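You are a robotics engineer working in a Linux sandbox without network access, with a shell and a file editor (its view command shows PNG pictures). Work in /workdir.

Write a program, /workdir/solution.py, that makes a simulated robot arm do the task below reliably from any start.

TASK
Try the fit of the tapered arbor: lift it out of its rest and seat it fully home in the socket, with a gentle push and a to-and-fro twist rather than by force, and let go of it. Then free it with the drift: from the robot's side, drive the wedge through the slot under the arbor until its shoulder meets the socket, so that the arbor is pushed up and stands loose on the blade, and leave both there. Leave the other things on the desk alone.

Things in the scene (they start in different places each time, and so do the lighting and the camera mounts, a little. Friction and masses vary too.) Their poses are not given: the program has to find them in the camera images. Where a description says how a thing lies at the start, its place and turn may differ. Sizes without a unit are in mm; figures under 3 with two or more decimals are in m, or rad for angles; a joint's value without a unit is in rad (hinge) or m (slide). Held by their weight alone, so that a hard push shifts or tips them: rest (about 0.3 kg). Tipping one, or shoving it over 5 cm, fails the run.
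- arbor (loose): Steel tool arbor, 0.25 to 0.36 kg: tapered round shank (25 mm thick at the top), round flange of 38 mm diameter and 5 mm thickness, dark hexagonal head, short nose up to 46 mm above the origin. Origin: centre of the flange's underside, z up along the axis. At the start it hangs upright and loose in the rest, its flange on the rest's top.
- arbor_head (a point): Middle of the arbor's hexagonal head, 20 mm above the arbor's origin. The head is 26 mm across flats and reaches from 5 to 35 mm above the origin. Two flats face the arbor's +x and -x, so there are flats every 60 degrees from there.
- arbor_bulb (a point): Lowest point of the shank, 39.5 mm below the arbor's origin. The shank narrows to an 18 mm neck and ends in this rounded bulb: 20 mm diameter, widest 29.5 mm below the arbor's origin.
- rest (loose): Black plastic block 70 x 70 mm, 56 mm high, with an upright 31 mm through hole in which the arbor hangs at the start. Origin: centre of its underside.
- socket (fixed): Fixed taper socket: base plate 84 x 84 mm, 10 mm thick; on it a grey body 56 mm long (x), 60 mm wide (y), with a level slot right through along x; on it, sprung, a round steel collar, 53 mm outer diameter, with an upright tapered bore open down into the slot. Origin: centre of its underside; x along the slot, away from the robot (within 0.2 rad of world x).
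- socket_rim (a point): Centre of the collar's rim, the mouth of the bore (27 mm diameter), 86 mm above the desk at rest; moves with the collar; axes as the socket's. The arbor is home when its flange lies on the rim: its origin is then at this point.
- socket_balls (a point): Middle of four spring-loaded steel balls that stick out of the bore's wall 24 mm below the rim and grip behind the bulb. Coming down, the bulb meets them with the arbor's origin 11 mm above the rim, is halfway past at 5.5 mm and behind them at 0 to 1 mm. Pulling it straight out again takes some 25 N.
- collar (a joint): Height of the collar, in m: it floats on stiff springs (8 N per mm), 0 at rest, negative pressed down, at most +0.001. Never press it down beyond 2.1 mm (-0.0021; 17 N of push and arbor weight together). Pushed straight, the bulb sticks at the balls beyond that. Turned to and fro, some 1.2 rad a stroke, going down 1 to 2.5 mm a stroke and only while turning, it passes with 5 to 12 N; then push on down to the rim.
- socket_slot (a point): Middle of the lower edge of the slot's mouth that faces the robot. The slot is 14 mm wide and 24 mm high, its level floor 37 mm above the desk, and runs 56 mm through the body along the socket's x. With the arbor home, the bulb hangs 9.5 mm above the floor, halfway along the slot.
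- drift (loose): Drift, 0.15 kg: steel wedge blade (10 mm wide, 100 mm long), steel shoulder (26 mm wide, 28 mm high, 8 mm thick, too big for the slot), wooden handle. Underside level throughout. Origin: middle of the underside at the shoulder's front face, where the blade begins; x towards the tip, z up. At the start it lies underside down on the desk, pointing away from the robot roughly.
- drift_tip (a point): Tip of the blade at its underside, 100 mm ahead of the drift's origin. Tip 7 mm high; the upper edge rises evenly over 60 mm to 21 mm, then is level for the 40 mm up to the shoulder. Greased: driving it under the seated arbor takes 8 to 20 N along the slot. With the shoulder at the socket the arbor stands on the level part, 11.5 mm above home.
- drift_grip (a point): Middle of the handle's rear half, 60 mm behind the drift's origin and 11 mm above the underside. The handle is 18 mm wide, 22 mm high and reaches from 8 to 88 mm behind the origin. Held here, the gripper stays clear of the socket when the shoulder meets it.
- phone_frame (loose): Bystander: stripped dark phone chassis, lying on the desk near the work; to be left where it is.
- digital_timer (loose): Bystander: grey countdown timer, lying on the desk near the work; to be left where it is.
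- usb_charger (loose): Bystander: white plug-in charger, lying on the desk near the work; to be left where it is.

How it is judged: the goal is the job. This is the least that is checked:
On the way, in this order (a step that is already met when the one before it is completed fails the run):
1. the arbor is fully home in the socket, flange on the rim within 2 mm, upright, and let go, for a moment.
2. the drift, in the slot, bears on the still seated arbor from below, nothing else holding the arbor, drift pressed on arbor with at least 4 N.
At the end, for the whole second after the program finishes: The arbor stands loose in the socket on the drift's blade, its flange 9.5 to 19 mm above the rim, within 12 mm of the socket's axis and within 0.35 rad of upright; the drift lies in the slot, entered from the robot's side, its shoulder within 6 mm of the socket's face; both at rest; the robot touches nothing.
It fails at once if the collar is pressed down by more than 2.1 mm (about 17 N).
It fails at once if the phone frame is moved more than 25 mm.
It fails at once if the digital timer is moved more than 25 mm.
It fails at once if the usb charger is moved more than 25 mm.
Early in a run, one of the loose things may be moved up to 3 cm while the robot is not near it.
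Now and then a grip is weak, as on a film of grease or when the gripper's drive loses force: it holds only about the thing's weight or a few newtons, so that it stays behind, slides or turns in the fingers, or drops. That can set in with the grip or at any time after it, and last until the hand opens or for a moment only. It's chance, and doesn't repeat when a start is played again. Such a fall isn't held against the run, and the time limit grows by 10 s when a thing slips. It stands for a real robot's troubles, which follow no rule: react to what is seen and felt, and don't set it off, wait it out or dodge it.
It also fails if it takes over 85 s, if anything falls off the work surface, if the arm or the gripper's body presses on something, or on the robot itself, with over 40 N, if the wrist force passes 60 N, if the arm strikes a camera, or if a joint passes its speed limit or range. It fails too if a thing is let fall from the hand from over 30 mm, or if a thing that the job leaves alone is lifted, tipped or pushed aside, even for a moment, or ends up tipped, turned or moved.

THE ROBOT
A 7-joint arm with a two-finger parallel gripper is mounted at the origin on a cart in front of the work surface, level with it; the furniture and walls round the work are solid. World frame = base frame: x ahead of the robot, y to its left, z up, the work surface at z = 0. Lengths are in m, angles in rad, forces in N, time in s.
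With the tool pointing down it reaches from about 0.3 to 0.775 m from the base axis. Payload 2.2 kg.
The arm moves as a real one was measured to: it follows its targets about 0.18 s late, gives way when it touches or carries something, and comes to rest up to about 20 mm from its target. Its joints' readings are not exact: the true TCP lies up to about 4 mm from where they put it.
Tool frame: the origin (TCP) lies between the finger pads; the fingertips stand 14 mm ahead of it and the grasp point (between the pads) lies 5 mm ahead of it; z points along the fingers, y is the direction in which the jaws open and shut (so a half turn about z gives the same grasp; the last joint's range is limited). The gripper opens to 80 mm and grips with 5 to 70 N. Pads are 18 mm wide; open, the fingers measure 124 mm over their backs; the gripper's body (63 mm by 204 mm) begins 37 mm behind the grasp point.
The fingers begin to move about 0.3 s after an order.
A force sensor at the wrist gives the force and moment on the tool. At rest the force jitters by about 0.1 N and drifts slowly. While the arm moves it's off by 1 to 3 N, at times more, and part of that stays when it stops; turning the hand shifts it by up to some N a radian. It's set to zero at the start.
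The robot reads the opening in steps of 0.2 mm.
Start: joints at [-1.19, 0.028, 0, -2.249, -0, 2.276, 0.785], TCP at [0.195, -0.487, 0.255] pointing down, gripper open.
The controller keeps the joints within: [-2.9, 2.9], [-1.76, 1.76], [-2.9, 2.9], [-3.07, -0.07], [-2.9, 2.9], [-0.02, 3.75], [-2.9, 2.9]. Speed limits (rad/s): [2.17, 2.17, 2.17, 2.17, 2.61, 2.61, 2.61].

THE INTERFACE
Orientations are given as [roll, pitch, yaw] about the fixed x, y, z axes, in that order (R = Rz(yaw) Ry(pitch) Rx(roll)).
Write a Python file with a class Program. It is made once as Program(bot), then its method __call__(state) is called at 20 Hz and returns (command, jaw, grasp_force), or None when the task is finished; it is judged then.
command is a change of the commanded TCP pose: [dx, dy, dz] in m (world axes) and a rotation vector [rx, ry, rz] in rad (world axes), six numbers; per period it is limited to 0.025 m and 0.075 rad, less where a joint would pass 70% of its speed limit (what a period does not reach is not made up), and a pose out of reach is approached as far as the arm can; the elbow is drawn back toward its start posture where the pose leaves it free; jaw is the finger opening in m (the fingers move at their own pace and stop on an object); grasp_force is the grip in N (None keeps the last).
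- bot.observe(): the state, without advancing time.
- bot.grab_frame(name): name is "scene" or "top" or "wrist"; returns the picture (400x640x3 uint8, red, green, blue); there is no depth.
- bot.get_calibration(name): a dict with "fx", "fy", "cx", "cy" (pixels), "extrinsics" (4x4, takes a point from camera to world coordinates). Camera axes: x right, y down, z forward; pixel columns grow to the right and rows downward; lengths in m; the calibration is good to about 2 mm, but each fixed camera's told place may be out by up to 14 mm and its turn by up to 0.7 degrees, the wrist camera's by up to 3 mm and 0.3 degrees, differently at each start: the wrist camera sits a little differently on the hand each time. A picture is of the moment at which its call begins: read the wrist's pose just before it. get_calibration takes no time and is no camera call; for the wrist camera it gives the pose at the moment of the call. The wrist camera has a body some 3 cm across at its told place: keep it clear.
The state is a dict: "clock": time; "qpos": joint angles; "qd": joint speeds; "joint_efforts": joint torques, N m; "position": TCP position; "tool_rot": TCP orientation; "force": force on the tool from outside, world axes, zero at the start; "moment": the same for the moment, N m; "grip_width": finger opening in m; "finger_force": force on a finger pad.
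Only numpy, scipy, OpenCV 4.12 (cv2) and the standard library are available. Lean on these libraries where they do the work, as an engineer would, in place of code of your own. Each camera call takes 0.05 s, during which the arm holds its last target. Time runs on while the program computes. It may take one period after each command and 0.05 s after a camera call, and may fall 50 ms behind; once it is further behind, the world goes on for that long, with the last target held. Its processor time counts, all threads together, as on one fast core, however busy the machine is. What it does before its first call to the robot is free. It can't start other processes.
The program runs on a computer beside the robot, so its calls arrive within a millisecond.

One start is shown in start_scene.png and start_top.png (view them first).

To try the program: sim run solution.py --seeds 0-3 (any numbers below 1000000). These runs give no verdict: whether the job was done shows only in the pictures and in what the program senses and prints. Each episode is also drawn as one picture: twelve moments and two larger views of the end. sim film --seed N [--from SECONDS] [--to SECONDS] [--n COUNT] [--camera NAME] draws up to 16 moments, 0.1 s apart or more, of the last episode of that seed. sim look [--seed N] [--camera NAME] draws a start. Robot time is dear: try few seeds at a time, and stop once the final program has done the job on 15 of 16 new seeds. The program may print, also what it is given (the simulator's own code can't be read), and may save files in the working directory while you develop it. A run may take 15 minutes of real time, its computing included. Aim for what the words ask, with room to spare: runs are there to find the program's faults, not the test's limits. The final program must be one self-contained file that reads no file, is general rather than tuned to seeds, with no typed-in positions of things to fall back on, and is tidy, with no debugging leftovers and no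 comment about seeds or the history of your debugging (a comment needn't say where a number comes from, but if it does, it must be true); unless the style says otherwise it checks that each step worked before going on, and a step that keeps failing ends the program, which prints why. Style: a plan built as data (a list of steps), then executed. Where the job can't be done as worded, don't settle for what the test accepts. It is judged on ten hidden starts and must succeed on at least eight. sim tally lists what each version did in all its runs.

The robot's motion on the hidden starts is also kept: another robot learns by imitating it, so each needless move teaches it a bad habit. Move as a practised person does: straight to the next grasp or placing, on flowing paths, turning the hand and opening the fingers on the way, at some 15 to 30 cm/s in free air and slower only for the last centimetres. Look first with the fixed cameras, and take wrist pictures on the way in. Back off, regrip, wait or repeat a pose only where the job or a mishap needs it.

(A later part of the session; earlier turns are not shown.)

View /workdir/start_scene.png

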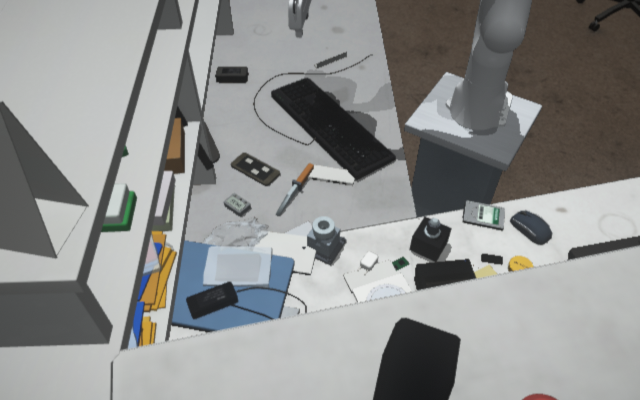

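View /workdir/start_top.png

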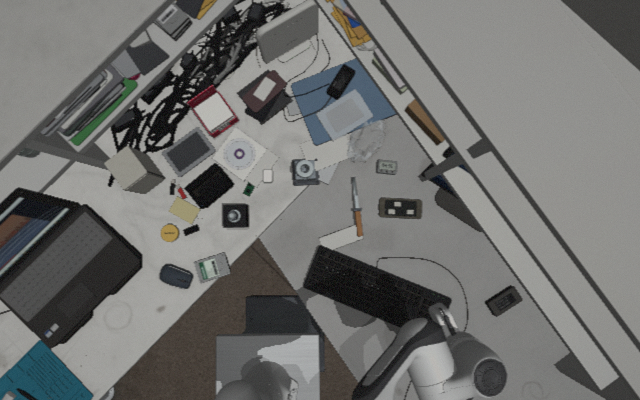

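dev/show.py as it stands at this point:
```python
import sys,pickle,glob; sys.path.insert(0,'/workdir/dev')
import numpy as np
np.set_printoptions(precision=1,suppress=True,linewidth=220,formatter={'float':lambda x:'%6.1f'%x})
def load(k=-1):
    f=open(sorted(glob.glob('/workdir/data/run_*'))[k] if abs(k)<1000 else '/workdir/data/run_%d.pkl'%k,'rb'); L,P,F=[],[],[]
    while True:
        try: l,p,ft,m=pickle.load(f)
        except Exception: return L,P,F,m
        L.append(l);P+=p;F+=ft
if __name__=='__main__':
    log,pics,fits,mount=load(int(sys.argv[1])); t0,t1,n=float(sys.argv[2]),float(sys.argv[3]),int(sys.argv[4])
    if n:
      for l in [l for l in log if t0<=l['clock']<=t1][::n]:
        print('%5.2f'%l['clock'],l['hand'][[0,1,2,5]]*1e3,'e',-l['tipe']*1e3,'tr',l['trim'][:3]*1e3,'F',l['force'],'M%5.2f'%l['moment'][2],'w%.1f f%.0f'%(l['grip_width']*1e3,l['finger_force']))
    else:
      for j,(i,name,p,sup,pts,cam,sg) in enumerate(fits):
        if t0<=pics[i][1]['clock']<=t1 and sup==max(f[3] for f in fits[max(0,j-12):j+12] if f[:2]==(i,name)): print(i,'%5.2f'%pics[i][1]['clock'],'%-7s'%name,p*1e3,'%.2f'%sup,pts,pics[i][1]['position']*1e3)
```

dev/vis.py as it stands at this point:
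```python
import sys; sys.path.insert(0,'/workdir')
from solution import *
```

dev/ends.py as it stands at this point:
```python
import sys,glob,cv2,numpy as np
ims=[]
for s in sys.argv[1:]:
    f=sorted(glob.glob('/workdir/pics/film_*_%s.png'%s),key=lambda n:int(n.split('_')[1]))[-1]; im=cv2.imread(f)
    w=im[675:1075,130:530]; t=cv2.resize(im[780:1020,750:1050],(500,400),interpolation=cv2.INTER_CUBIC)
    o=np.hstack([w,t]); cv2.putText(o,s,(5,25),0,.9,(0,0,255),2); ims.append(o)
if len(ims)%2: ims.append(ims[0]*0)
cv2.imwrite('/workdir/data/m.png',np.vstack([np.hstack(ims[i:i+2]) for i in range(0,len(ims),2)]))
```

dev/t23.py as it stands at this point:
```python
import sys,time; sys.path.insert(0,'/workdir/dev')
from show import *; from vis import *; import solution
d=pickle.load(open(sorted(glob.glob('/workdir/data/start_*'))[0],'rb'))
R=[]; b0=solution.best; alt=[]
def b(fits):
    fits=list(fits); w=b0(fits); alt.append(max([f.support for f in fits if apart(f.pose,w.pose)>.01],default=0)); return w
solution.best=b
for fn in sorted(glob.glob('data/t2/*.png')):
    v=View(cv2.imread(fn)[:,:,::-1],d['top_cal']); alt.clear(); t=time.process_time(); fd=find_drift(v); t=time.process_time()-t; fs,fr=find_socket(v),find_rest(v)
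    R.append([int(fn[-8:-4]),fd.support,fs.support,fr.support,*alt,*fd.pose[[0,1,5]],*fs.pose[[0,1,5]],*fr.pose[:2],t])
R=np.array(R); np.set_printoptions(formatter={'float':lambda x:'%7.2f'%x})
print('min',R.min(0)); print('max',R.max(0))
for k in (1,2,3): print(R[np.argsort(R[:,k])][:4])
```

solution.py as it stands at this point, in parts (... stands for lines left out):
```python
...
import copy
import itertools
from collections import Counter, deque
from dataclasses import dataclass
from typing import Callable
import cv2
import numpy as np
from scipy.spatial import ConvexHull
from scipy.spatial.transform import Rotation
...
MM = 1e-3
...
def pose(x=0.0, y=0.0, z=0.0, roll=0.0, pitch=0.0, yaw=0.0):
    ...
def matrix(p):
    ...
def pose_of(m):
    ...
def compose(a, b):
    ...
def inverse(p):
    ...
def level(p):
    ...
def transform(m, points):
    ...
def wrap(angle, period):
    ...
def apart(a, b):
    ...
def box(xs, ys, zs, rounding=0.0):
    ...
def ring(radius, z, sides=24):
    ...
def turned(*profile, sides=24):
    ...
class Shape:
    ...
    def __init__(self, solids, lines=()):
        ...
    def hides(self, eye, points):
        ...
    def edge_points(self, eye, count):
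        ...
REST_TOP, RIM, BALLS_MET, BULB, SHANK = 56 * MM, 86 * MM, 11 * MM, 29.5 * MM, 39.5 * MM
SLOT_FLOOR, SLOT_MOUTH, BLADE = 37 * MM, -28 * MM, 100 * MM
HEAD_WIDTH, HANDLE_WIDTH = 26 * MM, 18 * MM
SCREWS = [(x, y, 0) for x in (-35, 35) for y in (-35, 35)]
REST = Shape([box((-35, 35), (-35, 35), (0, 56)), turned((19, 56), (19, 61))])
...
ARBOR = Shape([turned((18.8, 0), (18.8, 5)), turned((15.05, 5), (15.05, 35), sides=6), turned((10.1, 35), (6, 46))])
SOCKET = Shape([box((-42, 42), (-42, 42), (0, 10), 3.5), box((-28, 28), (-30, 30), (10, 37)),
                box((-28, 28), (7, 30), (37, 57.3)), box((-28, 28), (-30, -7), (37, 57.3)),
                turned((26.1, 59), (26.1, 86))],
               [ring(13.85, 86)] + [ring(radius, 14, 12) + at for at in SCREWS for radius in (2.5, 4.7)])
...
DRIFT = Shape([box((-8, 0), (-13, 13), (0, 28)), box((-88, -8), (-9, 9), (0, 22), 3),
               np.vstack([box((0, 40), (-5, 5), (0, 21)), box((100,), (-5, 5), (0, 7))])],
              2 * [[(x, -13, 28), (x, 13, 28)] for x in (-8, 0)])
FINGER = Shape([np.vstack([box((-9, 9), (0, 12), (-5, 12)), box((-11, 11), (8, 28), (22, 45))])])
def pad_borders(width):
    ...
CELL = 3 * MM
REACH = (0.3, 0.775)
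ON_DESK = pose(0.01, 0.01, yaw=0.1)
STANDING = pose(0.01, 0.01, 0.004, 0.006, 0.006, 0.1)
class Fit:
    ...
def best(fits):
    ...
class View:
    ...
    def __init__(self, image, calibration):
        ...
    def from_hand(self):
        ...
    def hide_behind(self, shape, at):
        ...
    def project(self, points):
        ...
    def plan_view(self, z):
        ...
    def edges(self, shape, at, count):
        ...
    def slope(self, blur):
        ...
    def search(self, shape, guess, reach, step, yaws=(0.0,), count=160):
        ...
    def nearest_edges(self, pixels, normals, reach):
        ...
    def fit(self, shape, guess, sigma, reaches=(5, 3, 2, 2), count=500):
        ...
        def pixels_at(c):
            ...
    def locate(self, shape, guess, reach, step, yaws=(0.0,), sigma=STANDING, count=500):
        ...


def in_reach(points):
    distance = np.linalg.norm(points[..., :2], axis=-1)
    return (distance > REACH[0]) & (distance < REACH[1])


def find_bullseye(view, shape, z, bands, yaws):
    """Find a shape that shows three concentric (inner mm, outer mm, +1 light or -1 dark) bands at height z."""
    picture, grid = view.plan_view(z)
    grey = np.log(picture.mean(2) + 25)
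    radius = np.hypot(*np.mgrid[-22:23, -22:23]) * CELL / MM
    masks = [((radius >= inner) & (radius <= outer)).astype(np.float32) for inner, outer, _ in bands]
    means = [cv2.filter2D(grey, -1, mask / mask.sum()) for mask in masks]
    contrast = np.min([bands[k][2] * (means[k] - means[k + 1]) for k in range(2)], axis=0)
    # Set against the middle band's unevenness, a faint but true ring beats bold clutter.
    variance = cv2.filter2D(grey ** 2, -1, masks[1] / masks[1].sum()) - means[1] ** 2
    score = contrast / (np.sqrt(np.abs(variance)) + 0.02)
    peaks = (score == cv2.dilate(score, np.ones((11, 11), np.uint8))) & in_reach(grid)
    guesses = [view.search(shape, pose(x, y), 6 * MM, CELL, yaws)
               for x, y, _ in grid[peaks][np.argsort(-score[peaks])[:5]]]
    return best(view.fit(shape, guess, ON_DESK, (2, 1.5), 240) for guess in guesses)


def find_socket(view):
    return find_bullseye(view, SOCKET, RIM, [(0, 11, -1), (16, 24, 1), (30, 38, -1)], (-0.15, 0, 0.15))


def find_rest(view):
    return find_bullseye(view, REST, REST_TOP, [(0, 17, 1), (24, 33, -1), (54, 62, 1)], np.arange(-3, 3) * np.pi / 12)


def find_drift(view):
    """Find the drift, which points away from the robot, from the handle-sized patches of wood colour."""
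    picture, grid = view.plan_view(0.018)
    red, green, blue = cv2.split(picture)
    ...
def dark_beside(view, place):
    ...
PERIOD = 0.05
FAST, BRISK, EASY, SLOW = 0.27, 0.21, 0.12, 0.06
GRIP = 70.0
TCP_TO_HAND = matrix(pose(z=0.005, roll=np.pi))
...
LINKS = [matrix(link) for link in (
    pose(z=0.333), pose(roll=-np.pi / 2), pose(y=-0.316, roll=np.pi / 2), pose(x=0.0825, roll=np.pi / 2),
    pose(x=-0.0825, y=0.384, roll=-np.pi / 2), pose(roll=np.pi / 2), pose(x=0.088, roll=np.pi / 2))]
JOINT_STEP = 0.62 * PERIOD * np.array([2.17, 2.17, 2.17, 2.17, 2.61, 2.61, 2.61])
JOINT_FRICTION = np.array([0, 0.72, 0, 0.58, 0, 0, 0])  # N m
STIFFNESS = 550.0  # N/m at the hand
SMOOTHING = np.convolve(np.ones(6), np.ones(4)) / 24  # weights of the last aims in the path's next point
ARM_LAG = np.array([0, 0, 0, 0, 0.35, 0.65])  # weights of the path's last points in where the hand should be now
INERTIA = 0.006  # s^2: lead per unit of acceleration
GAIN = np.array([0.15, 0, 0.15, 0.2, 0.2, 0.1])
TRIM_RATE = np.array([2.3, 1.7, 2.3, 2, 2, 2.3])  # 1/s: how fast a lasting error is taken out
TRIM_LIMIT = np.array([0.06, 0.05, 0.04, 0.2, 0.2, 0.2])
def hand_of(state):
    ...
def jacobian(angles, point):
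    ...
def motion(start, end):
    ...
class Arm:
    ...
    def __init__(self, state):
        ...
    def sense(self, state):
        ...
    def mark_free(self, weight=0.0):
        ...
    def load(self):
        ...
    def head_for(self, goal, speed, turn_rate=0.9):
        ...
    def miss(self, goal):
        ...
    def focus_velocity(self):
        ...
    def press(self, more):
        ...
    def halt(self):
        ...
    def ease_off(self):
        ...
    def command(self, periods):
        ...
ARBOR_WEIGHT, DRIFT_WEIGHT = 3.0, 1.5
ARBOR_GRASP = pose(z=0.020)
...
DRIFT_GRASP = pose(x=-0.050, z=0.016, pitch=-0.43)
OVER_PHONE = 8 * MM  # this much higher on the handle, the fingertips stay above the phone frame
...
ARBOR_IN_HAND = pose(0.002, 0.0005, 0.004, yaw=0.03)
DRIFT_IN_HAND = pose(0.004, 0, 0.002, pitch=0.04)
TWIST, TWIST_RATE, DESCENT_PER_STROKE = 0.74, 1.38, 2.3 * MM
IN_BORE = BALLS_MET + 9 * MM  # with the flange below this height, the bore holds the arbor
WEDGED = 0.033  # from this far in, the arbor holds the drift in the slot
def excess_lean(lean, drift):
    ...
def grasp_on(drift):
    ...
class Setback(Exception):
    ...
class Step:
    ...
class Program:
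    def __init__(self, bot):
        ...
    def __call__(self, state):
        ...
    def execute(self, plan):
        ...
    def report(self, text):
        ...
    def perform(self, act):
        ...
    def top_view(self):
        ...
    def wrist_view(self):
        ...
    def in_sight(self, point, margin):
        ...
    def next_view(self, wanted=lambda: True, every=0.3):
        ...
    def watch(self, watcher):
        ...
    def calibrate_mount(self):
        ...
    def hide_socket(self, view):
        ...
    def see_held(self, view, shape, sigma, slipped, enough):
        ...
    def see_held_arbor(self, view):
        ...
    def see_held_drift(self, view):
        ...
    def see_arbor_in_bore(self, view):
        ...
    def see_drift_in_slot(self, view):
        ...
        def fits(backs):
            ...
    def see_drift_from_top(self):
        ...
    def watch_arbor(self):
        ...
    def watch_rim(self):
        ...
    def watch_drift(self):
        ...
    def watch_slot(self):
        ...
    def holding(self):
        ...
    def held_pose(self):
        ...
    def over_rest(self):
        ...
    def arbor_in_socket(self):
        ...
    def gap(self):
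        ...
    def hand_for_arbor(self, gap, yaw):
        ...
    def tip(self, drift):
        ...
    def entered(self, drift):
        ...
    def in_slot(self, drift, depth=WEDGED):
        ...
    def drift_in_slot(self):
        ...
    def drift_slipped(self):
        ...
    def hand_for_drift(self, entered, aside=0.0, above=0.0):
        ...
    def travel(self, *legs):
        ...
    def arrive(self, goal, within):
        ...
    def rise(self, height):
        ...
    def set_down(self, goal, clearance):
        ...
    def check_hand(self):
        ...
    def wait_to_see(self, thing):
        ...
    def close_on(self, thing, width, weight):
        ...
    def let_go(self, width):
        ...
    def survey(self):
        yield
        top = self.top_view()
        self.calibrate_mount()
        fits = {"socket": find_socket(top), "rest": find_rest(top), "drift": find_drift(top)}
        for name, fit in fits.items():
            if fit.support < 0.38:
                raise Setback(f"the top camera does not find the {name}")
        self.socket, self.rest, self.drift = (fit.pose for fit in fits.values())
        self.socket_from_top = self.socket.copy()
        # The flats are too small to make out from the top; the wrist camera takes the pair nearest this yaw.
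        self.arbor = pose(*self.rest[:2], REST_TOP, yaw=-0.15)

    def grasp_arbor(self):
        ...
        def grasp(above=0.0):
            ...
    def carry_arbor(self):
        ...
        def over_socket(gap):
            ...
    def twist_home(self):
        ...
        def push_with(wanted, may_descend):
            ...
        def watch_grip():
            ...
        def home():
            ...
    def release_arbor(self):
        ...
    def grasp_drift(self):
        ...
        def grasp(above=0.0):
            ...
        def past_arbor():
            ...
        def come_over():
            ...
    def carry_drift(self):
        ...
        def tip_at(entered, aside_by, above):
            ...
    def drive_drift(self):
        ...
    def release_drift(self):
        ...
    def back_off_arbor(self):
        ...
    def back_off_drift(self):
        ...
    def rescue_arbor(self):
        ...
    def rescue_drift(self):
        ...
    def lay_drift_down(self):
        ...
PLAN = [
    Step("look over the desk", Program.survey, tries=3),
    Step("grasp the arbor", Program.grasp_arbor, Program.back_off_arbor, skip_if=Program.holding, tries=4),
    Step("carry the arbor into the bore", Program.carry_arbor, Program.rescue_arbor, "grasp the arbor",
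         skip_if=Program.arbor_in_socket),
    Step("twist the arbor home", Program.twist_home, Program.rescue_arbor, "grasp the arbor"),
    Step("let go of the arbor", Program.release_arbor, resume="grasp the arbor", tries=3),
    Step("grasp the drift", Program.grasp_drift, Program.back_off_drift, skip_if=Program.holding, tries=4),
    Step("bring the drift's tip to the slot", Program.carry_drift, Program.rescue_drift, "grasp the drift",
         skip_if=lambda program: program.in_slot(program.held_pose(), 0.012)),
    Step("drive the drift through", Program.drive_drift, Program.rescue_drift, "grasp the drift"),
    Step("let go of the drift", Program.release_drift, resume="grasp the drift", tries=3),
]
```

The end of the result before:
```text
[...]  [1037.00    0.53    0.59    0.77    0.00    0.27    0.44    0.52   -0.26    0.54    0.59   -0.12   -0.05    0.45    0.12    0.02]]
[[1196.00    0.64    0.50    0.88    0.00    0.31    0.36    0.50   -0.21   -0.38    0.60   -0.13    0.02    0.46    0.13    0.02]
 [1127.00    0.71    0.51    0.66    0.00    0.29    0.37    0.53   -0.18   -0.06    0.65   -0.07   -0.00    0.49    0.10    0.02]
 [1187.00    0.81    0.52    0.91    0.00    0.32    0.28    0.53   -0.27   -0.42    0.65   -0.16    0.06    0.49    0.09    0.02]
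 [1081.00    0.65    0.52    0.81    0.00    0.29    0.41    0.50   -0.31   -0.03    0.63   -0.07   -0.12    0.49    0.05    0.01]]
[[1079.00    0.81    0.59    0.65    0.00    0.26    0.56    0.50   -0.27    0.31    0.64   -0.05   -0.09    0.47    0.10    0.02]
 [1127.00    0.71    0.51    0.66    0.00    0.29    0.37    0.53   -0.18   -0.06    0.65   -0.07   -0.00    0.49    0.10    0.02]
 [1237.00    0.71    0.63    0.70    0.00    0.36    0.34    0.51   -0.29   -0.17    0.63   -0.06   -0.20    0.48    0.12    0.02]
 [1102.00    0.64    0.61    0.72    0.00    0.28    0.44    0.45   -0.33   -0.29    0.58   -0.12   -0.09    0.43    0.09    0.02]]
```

```bash
cd /workdir && cat >> dev/t23.py <<'E'
print('margins'); print(R[np.argsort(R[:,3]-R[:,6])][:3]); print(R[np.argsort(R[:,2]-R[:,5])][:3])
E
python3 dev/t23.py | tail -7; awk 'length>120' solution.py; md5sum solution.py; sim run solution.py --seeds 1037,1081,1018,1072 | grep -v "done: \(look\|grasp\|twist\|carry\|let go of the arbor\|bring\|drive\)\|printed\|drawn"
```

```text
margins
[[1047.00    0.62    0.65    0.77    0.00    0.35    0.69    0.50   -0.29   -0.07    0.59   -0.06   -0.00    0.44    0.13    0.02]
 [1079.00    0.81    0.59    0.65    0.00    0.26    0.56    0.50   -0.27    0.31    0.64   -0.05   -0.09    0.47    0.10    0.02]
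 [1052.00    0.77    0.62    0.87    0.00    0.27    0.77    0.53   -0.24    0.11    0.57   -0.06    0.15    0.43    0.10    0.02]]
[[1175.00    0.79    0.53    0.84    0.00    0.42    0.33    0.51   -0.33   -0.12    0.63   -0.11    0.02    0.47    0.10    0.02]
 [1035.00    0.71    0.56    0.86    0.00    0.43    0.63    0.52   -0.28   -0.29    0.62   -0.04    0.16    0.48    0.13    0.02]
 [1056.00    0.66    0.53    0.84    0.00    0.36    0.39    0.49   -0.29    0.12    0.60   -0.13   -0.01    0.45    0.14    0.02]]
4961e5f9e7f5a68c395da923865682f6  solution.py
seed 1037: ran (27.26 s, 0.11 s of it while the program computed)
  peaks (forces smoothed over 0.04 s; joint_speed as a share of its limit): {'wrist_N': 20.0, 'joint_speed': 0.65}
     15.2 s  the flange is seen 0.1 mm above the rim
     25.9 s  the shoulder is seen -0.2 mm from the socket
     25.9 s  done: let go of the drift
seed 1081: ran (27.21 s, 0.11 s of it while the program computed)
  peaks (forces smoothed over 0.04 s; joint_speed as a share of its limit): {'wrist_N': 16.4, 'joint_speed': 0.49}
     14.2 s  the flange is seen -0.4 mm above the rim
     25.9 s  the shoulder is seen -0.1 mm from the socket
     25.9 s  done: let go of the drift
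seed 1018: ran (29.5 s, 0.1 s of it while the program computed)
  peaks (forces smoothed over 0.04 s; joint_speed as a share of its limit): {'wrist_N': 17.53, 'joint_speed': 0.53}
      5.2 s  setback in 'carry the arbor into the bore': the grip is too weak to carry the arbor
     17.5 s  the flange is seen -0.5 mm above the rim
     28.1 s  the shoulder is seen -0.2 mm from the socket
     28.1 s  done: let go of the drift
seed 1072: ran (27.36 s, 0.11 s of it while the program computed)
  peaks (forces smoothed over 0.04 s; joint_speed as a share of its limit): {'wrist_N': 19.9, 'joint_speed': 0.49}
     14.3 s  the flange is seen -0.5 mm above the rim
     26.0 s  the shoulder is seen -0.2 mm from the socket
     26.0 s  done: let go of the drift
4 run
```

```bash
cd /workdir && cat > dev/t26.py <<'E'
import sys,time; sys.path.insert(0,'/workdir/dev')
from show import *; from vis import *; import solution
d=pickle.load(open(sorted(glob.glob('/workdir/data/start_*'))[0],'rb'))
b0=solution.best
def b(fits):
    fits=list(fits); print(['%.0f,%.0f %.2f'%(*f.pose[:2]*1e3,f.support) for f in fits]); return b0(fits)
solution.best=b
for s in (1047,1079,1052,1035):
    v=View(cv2.imread('data/t2/%d.png'%s)[:,:,::-1],d['top_cal']); find_rest(v)
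for s in (1175,1035):
    v=View(cv2.imread('data/t2/%d.png'%s)[:,:,::-1],d['top_cal']); find_socket(v)
E
python3 dev/t26.py
```

```text
['439,129 0.77', '198,-485 0.39', '424,506 0.27', '482,567 0.29', '579,-65 0.69']
['469,105 0.65', '198,-431 0.24', '630,-56 0.56', '505,535 0.24', '451,477 0.24']
['434,104 0.87', '564,-68 0.77', '717,290 0.36', '494,592 0.39', '471,513 0.29']
['476,127 0.86', '526,-369 0.36', '610,-49 0.63', '468,490 0.24', '394,415 0.22']
['628,-113 0.53', '312,162 0.23', '202,-527 0.30', '247,-598 0.20', '343,125 0.42']
['620,-39 0.56', '355,-326 0.12', '336,202 0.27', '569,256 0.17', '371,168 0.43']
```

```bash
cd /workdir && python3 - <<'E'
s=open('solution.py').read()
def rep(a,b,n=1):
    global s
    assert s.count(a)==n,(a,s.count(a)); s=s.replace(a,b)
rep("def find_bullseye(view, shape, z, bands, yaws):","def find_bullseye(view, shape, z, bands, yaws, taken=()):")
rep('''& in_reach(grid)
    guesses = [view''','''& in_reach(grid)
    for place in taken:
        peaks &= np.linalg.norm(grid[..., :2] - place[:2], axis=2) > 0.05
    guesses = [view''')
rep("np.argsort(-score[peaks])[:5]","np.argsort(-score[peaks])[:3]")
rep('''def find_rest(view):
    return find_bullseye(view, REST, REST_TOP, [(0, 17, 1), (24, 33, -1), (54, 62, 1)], np.arange(-3, 3) * np.pi / 12)
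''','''def find_rest(view, socket):
    """From above the socket looks much like the rest, so its place is ruled out."""
    bands = [(0, 17, 1), (24, 33, -1), (54, 62, 1)]
    return find_bullseye(view, REST, REST_TOP, bands, np.arange(-3, 3) * np.pi / 12, [socket])
''')
rep('''        fits = {"socket": find_socket(top), "rest": find_rest(top), "drift": find_drift(top)}
''','''        socket = find_socket(top)
        fits = {"socket": socket, "rest": find_rest(top, socket.pose), "drift": find_drift(top)}
''')
open('solution.py','w').write(s)
E
sed -i 's/fs,fr=find_socket(v),find_rest(v)/fs=find_socket(v); fr=find_rest(v,fs.pose)/' dev/t23.py; python3 dev/t23.py | sed -n '1,2p;15,30p'; awk 'length>120' solution.py; md5sum solution.py
```

```text
min [1000.00    0.45    0.50    0.65    0.00    0.15    0.23    0.44   -0.40   -0.76    0.57   -0.20   -0.22    0.42    0.02    0.01]
max [1239.00    0.89    0.78    0.96    0.00    0.43    0.56    0.56   -0.18    0.54    0.67   -0.01    0.19    0.54    0.18    0.02]
margins
[[1140.00    0.73    0.52    0.74    0.00    0.29    0.47    0.50   -0.21    0.15    0.60   -0.10   -0.03    0.46    0.10    0.02]
 [1102.00    0.64    0.61    0.72    0.00    0.28    0.44    0.45   -0.33   -0.29    0.58   -0.12   -0.09    0.43    0.09    0.02]
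 [1005.00    0.78    0.54    0.79    0.00    0.27    0.51    0.47   -0.29   -0.29    0.59   -0.04    0.04    0.46    0.15    0.02]]
[[1056.00    0.66    0.53    0.84    0.00    0.36    0.39    0.49   -0.29    0.12    0.60   -0.13   -0.01    0.45    0.14    0.02]
 [1196.00    0.64    0.50    0.88    0.00    0.31    0.36    0.50   -0.21   -0.38    0.60   -0.13    0.02    0.46    0.13    0.02]
 [1018.00    0.78    0.58    0.89    0.00    0.37    0.35    0.54   -0.24    0.20    0.63   -0.10    0.10    0.47    0.12    0.02]]
d6622bb2814d3180c30753d22824d471  solution.py
```

```bash
cd /workdir && for r in 500-503 504-507; do sim run solution.py --seeds $r | grep -v "done: \(look\|grasp\|twist\|carry\|let go of the arbor\|bring\|drive\)\|printed\|drawn"; done; sim tally | tail -1
```

```text
seed 500: ran (27.34 s, 0.09 s of it while the program computed)
  peaks (forces smoothed over 0.04 s; joint_speed as a share of its limit): {'wrist_N': 18.41, 'joint_speed': 0.67}
     14.7 s  the flange is seen 0.3 mm above the rim
     26.0 s  the shoulder is seen -0.2 mm from the socket
     26.0 s  done: let go of the drift
seed 501: ran (27.5 s, 0.1 s of it while the program computed)
  peaks (forces smoothed over 0.04 s; joint_speed as a share of its limit): {'wrist_N': 18.09, 'joint_speed': 0.5}
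     14.9 s  the flange is seen 0.3 mm above the rim
     26.1 s  the shoulder is seen -0.0 mm from the socket
     26.1 s  done: let go of the drift
seed 502: ran (27.64 s, 0.09 s of it while the program computed)
  peaks (forces smoothed over 0.04 s; joint_speed as a share of its limit): {'wrist_N': 19.68, 'joint_speed': 0.5}
     14.8 s  the flange is seen -0.5 mm above the rim
     26.3 s  the shoulder is seen -0.3 mm from the socket
     26.3 s  done: let go of the drift
seed 503: ran (26.48 s, 0.08 s of it while the program computed)
  peaks (forces smoothed over 0.04 s; joint_speed as a share of its limit): {'wrist_N': 19.97, 'joint_speed': 0.49}
     14.9 s  the flange is seen 0.2 mm above the rim
     25.1 s  the shoulder is seen -0.6 mm from the socket
     25.1 s  done: let go of the drift
4 run
seed 504: ran (25.94 s, 0.09 s of it while the program computed)
  peaks (forces smoothed over 0.04 s; joint_speed as a share of its limit): {'wrist_N': 22.87, 'joint_speed': 0.62}
     14.0 s  the flange is seen 0.8 mm above the rim
     24.6 s  the shoulder is seen -0.3 mm from the socket
     24.6 s  done: let go of the drift
seed 505: ran (29.18 s, 0.08 s of it while the program computed)
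  peaks (forces smoothed over 0.04 s; joint_speed as a share of its limit): {'wrist_N': 18.51, 'joint_speed': 0.48}
     15.7 s  the flange is seen 0.3 mm above the rim
     27.8 s  the shoulder is seen -0.2 mm from the socket
     27.8 s  done: let go of the drift
seed 506: ran (27.08 s, 0.08 s of it while the program computed)
  peaks (forces smoothed over 0.04 s; joint_speed as a share of its limit): {'wrist_N': 16.86, 'joint_speed': 0.61}
     14.6 s  the flange is seen 0.1 mm above the rim
     25.7 s  the shoulder is seen 0.0 mm from the socket
     25.7 s  done: let go of the drift
seed 507: ran (29.93 s, 0.08 s of it while the program computed)
  peaks (forces smoothed over 0.04 s; joint_speed as a share of its limit): {'wrist_N': 20.88, 'joint_speed': 0.48}
      5.3 s  setback in 'carry the arbor into the bore': it slipped out of the fingers
     18.0 s  the flange is seen 0.1 mm above the rim
     28.6 s  the shoulder is seen -0.1 mm from the socket
     28.6 s  done: let go of the drift
4 run
version 30, solution.py as it stands: 8 runs, on seeds 500-507; peak wrist force 23 N, highest fall 13 mm, largest shift of a thing to be left alone 0 mm
```

```bash
cd /workdir && for r in 508-511 512-515; do sim run solution.py --seeds $r | grep -v "done: \(look\|grasp\|twist\|carry\|let go of the arbor\|bring\|drive\)\|printed\|drawn"; done; sim tally | tail -1; sim film --seed 507 --from 4.3 --to 8.2 --n 12 --camera wrist
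```

```text
seed 508: ran (27.13 s, 0.08 s of it while the program computed)
  peaks (forces smoothed over 0.04 s; joint_speed as a share of its limit): {'wrist_N': 17.92, 'joint_speed': 0.52}
     15.1 s  the flange is seen 0.5 mm above the rim
     25.8 s  the shoulder is seen -0.4 mm from the socket
     25.8 s  done: let go of the drift
seed 509: ran (27.05 s, 0.1 s of it while the program computed)
  peaks (forces smoothed over 0.04 s; joint_speed as a share of its limit): {'wrist_N': 20.23, 'joint_speed': 0.49}
     14.6 s  the flange is seen 0.2 mm above the rim
     25.7 s  the shoulder is seen -0.0 mm from the socket
     25.7 s  done: let go of the drift
seed 510: ran (24.99 s, 0.09 s of it while the program computed)
  peaks (forces smoothed over 0.04 s; joint_speed as a share of its limit): {'wrist_N': 20.11, 'joint_speed': 0.49}
     13.6 s  the flange is seen 1.3 mm above the rim
     23.6 s  the shoulder is seen -0.5 mm from the socket
     23.6 s  done: let go of the drift
seed 511: ran (27.65 s, 0.1 s of it while the program computed)
  peaks (forces smoothed over 0.04 s; joint_speed as a share of its limit): {'wrist_N': 23.33, 'joint_speed': 0.52}
     15.3 s  the flange is seen -0.3 mm above the rim
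     26.3 s  the shoulder is seen -0.9 mm from the socket
     26.3 s  done: let go of the drift
4 run
seed 512: ran (26.12 s, 0.17 s of it while the program computed)
  peaks (forces smoothed over 0.04 s; joint_speed as a share of its limit): {'wrist_N': 17.19, 'joint_speed': 0.57}
     13.7 s  the flange is seen 1.1 mm above the rim
     24.7 s  the shoulder is seen -0.5 mm from the socket
     24.7 s  done: let go of the drift
seed 513: ran (27.02 s, 0.17 s of it while the program computed)
  peaks (forces smoothed over 0.04 s; joint_speed as a share of its limit): {'wrist_N': 20.71, 'joint_speed': 0.59}
     14.8 s  the flange is seen 0.3 mm above the rim
     25.6 s  the shoulder is seen 0.0 mm from the socket
     25.6 s  done: let go of the drift
seed 514: ran (27.98 s, 0.08 s of it while the program computed)
  peaks (forces smoothed over 0.04 s; joint_speed as a share of its limit): {'wrist_N': 16.96, 'joint_speed': 0.49}
     14.8 s  the flange is seen -0.5 mm above the rim
     26.6 s  the shoulder is seen -0.2 mm from the socket
     26.6 s  done: let go of the drift
seed 515: ran (27.02 s, 0.07 s of it while the program computed)
  peaks (forces smoothed over 0.04 s; joint_speed as a share of its limit): {'wrist_N': 19.6, 'joint_speed': 0.49}
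     14.2 s  the flange is seen 0.1 mm above the rim
     25.7 s  the shoulder is seen 0.2 mm from the socket
     25.7 s  done: let go of the drift
4 run
version 30, solution.py as it stands: 16 runs, on seeds 500-515; peak wrist force 23 N, highest fall 13 mm, largest shift of a thing to be left alone 0 mm
picture: /workdir/pics/part_42_507.png
```

View /workdir/pics/part_42_507.png

```bash
cd /workdir && python3 dev/ends.py $(seq 500 507) && cp data/m.png data/e1.png && python3 dev/ends.py $(seq 508 515) && cp data/m.png data/e2.png; md5sum solution.py; python3 - <<'E'
import ast,re
s=open('solution.py').read(); t=ast.parse(s)
names={n.name for n in ast.walk(t) if isinstance(n,(ast.FunctionDef,ast.ClassDef))}|{n.id for n in ast.walk(t) if isinstance(n,ast.Name) and isinstance(n.ctx,ast.Store)}
print([n for n in names if len(re.findall(r'\b'+n+r'\b',s))<2], len(s.splitlines()))
E
grep -n -i "seed\|debug\|pickle\|open(" solution.py
```

View /workdir/data/e1.png

View /workdir/data/e2.png

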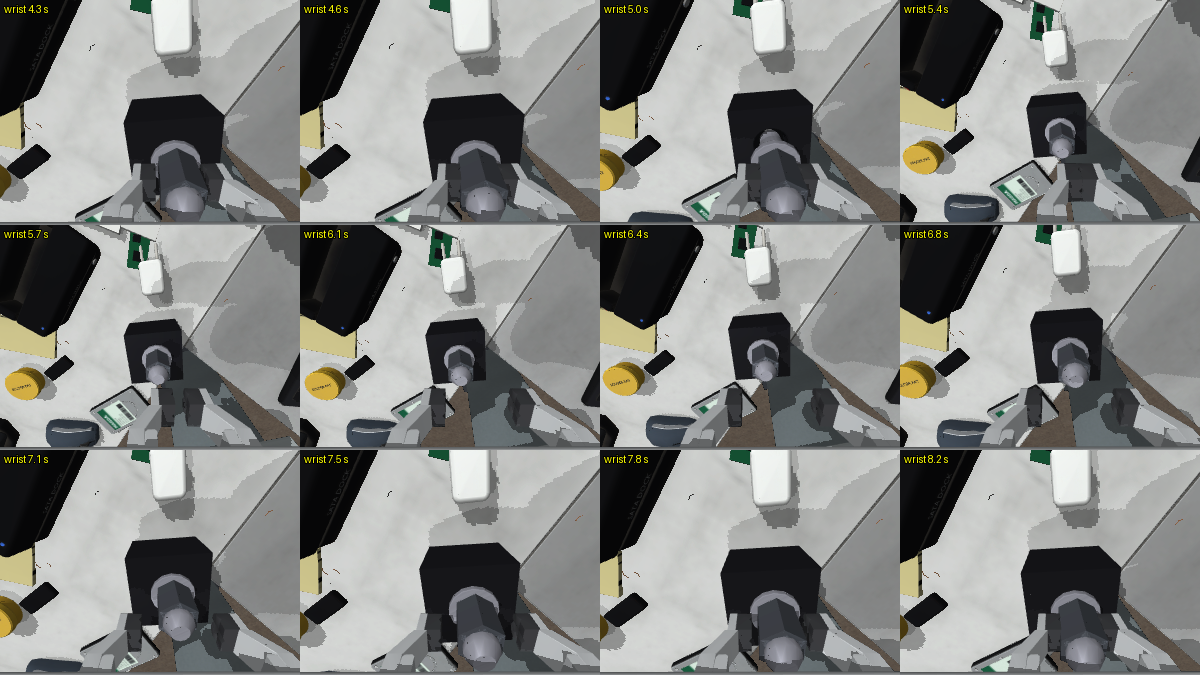

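```text
d6622bb2814d3180c30753d22824d471  solution.py
['__call__'] 1226
```

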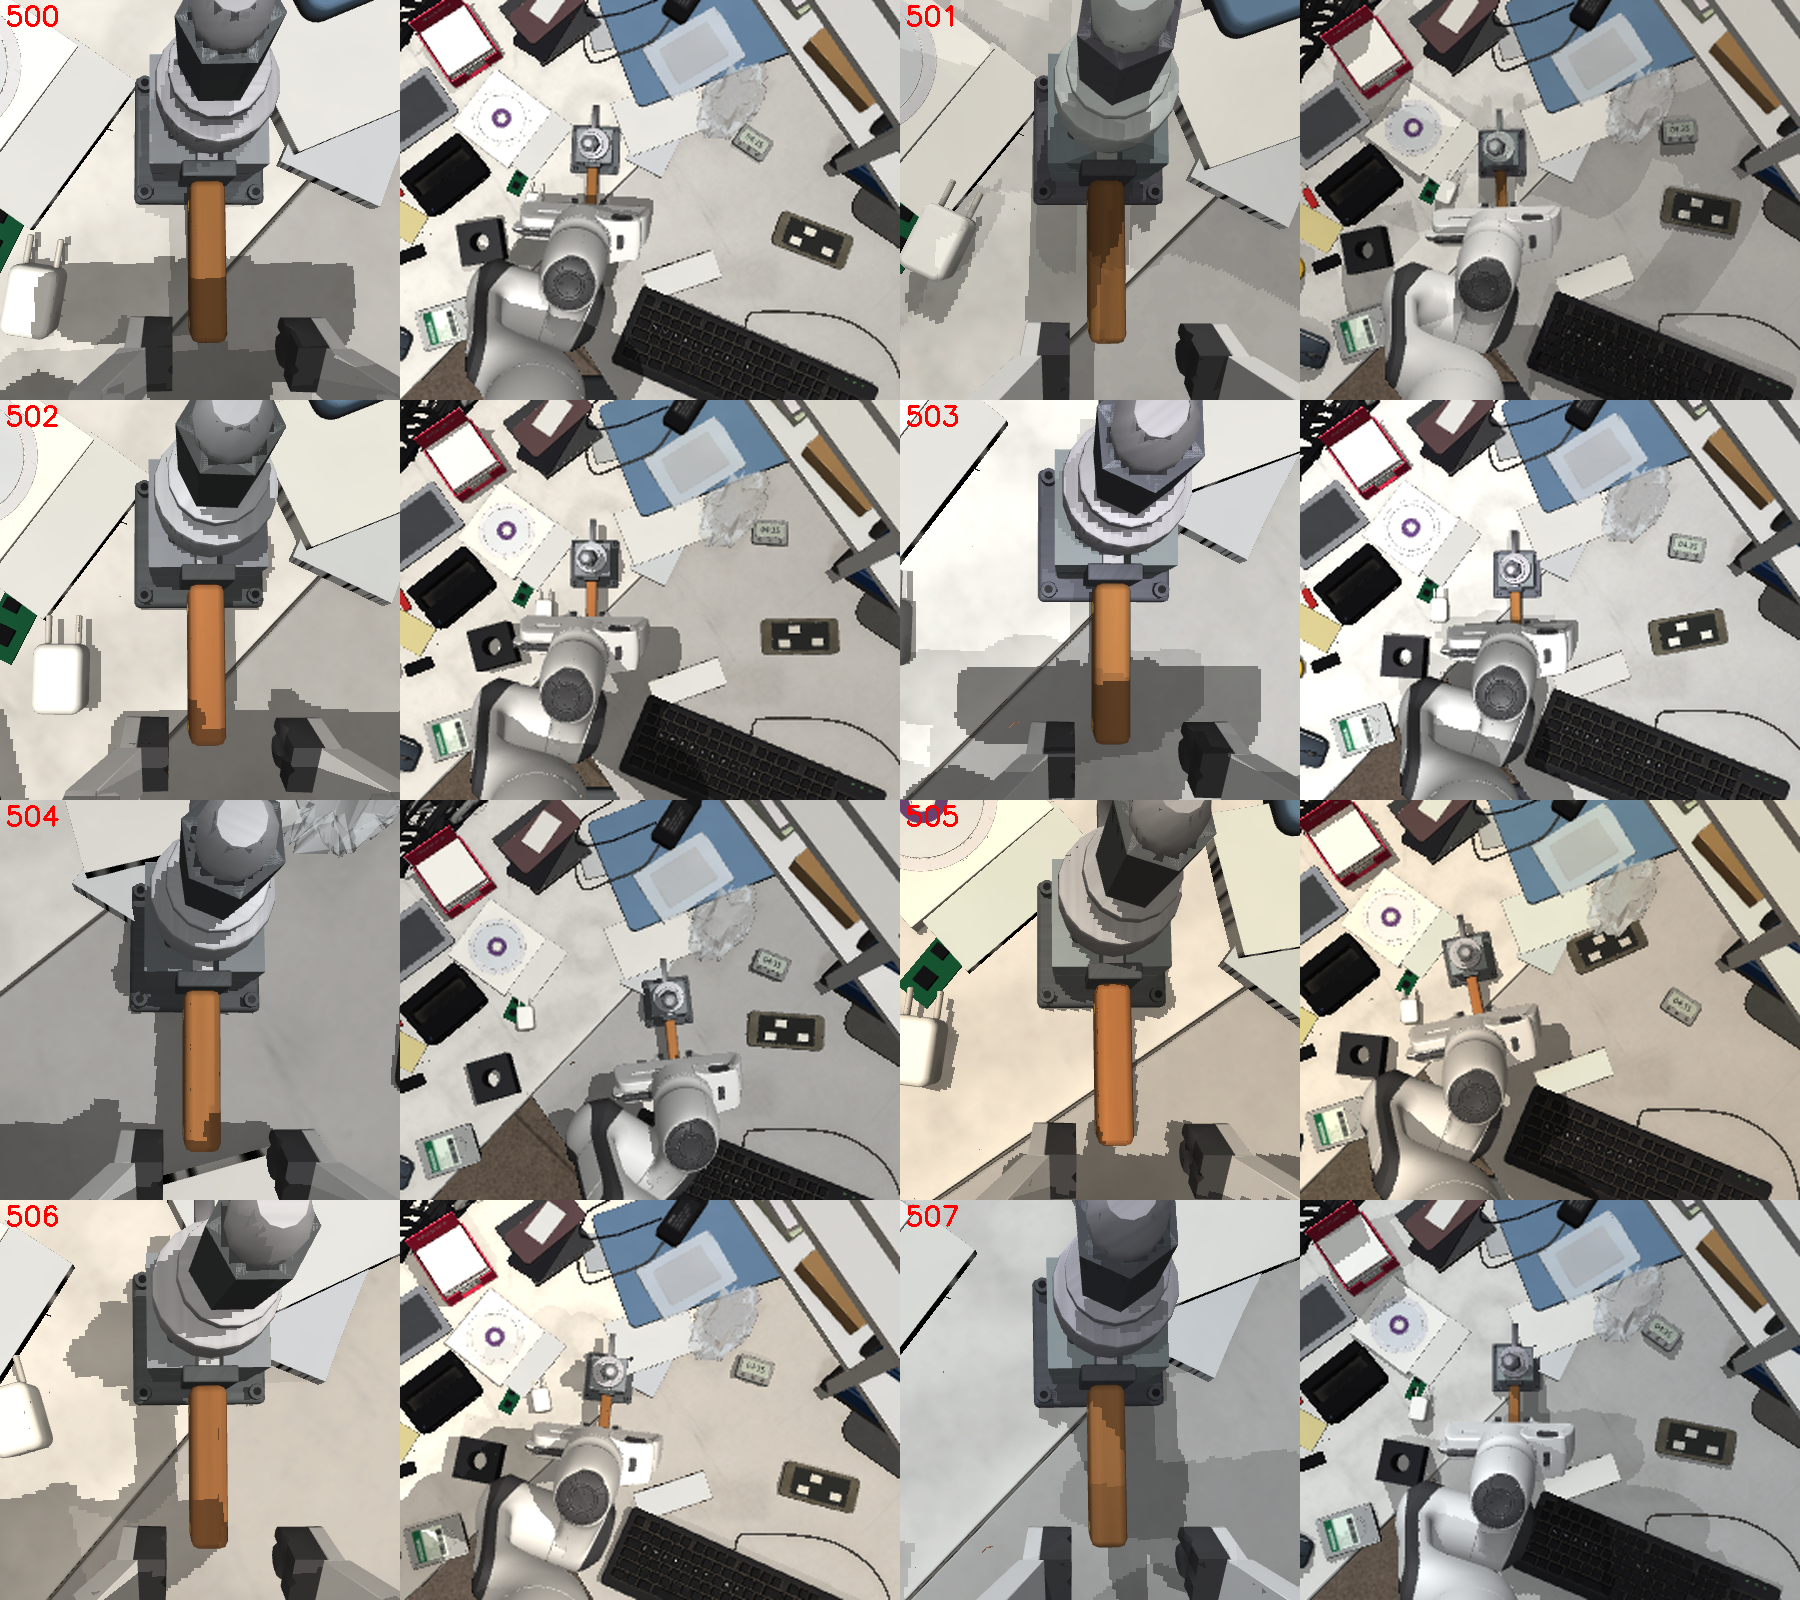

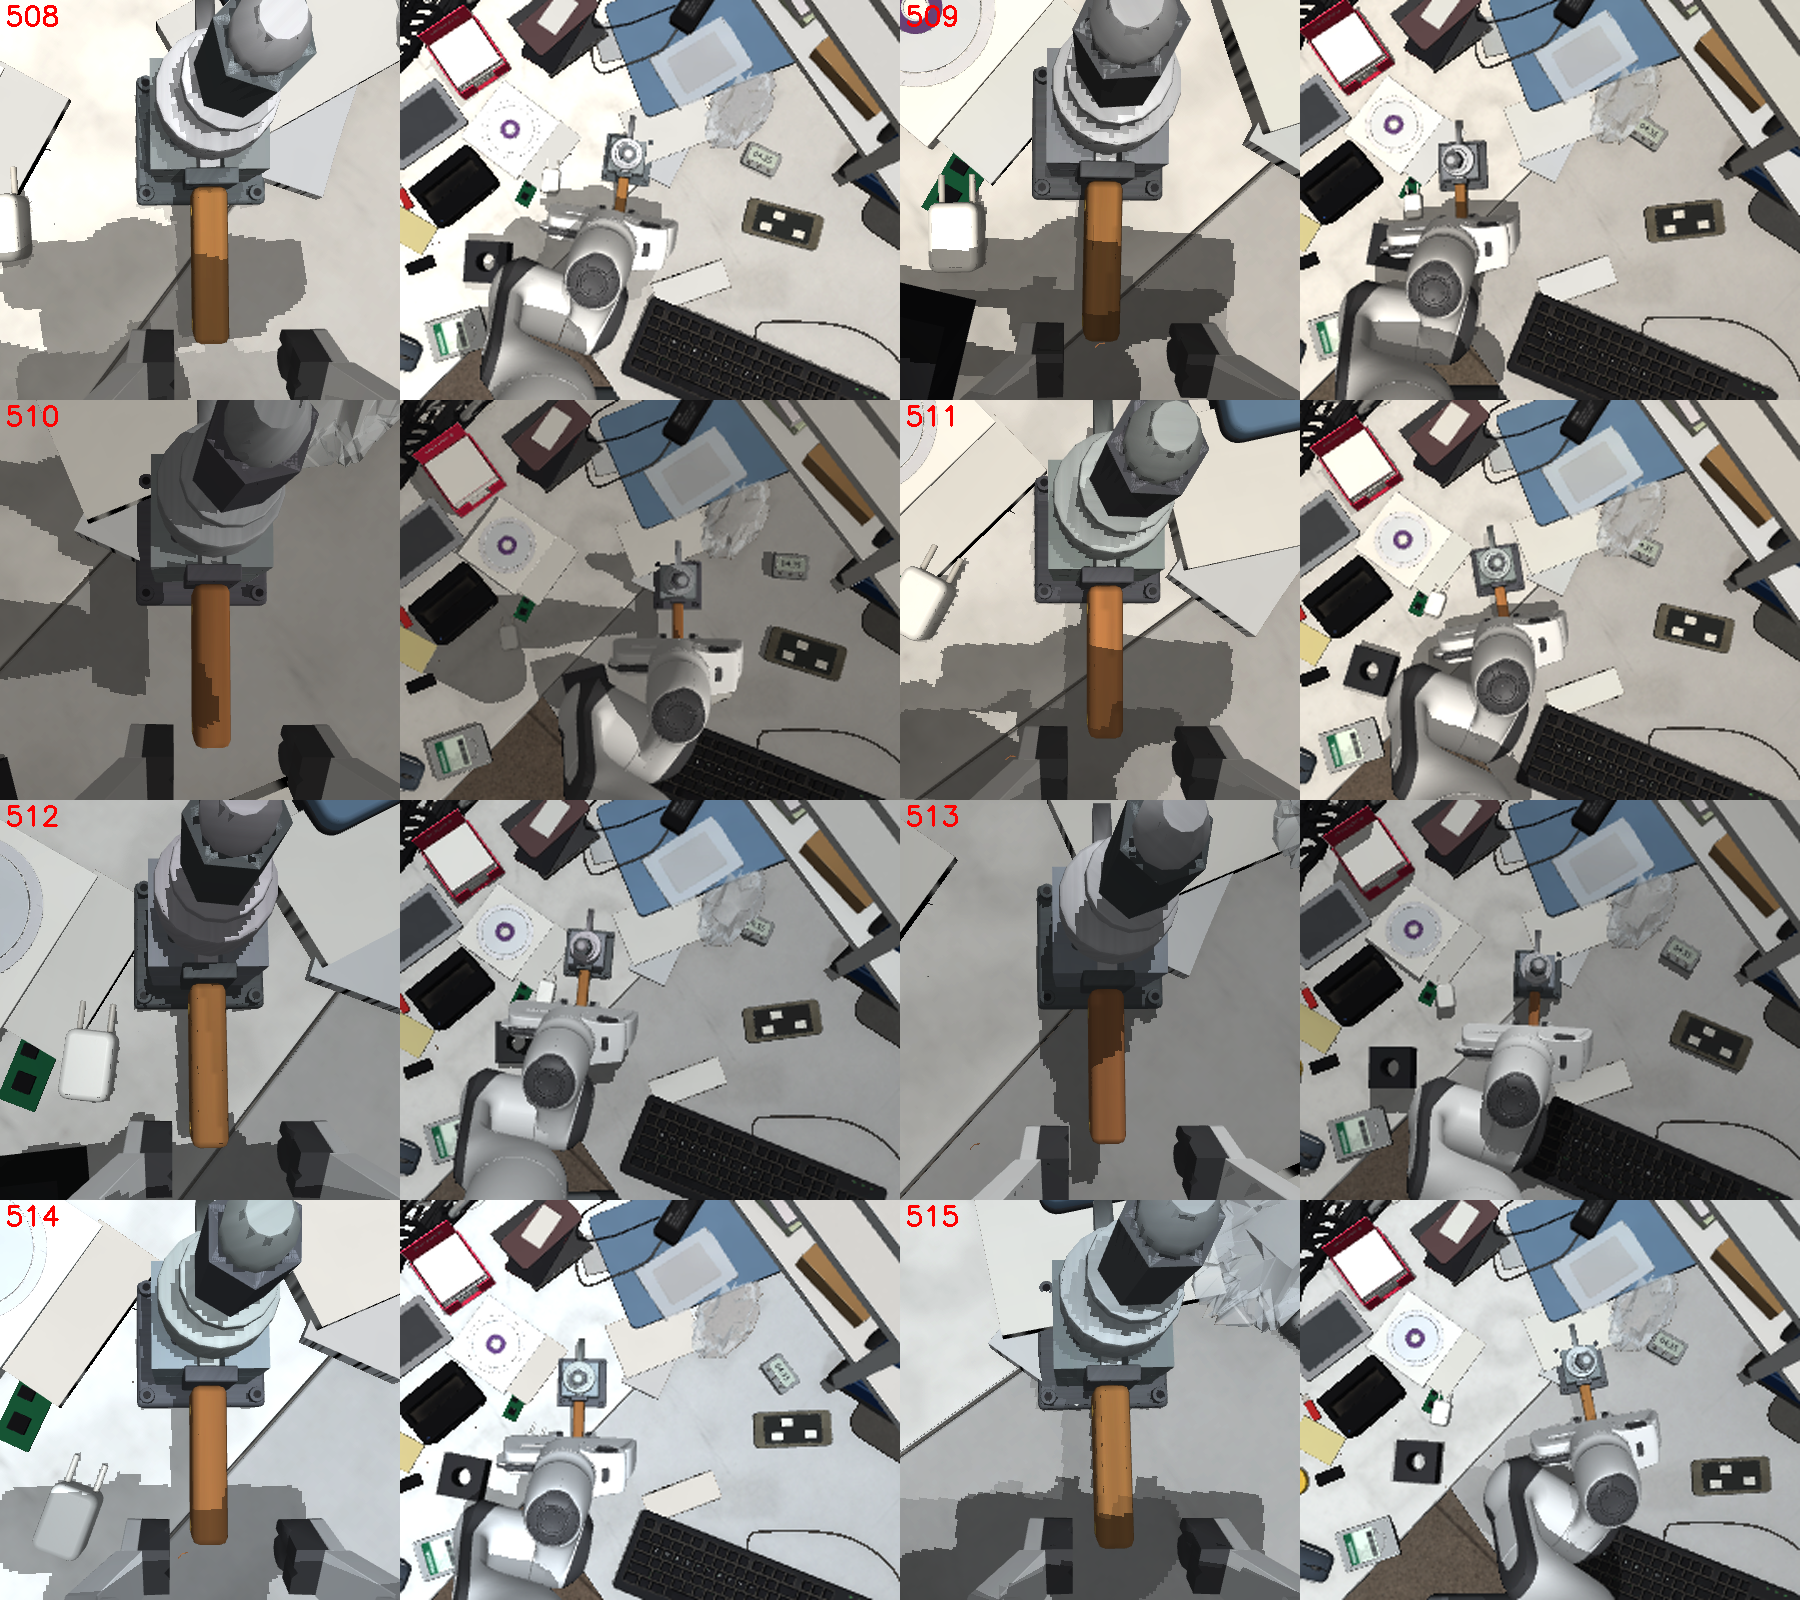

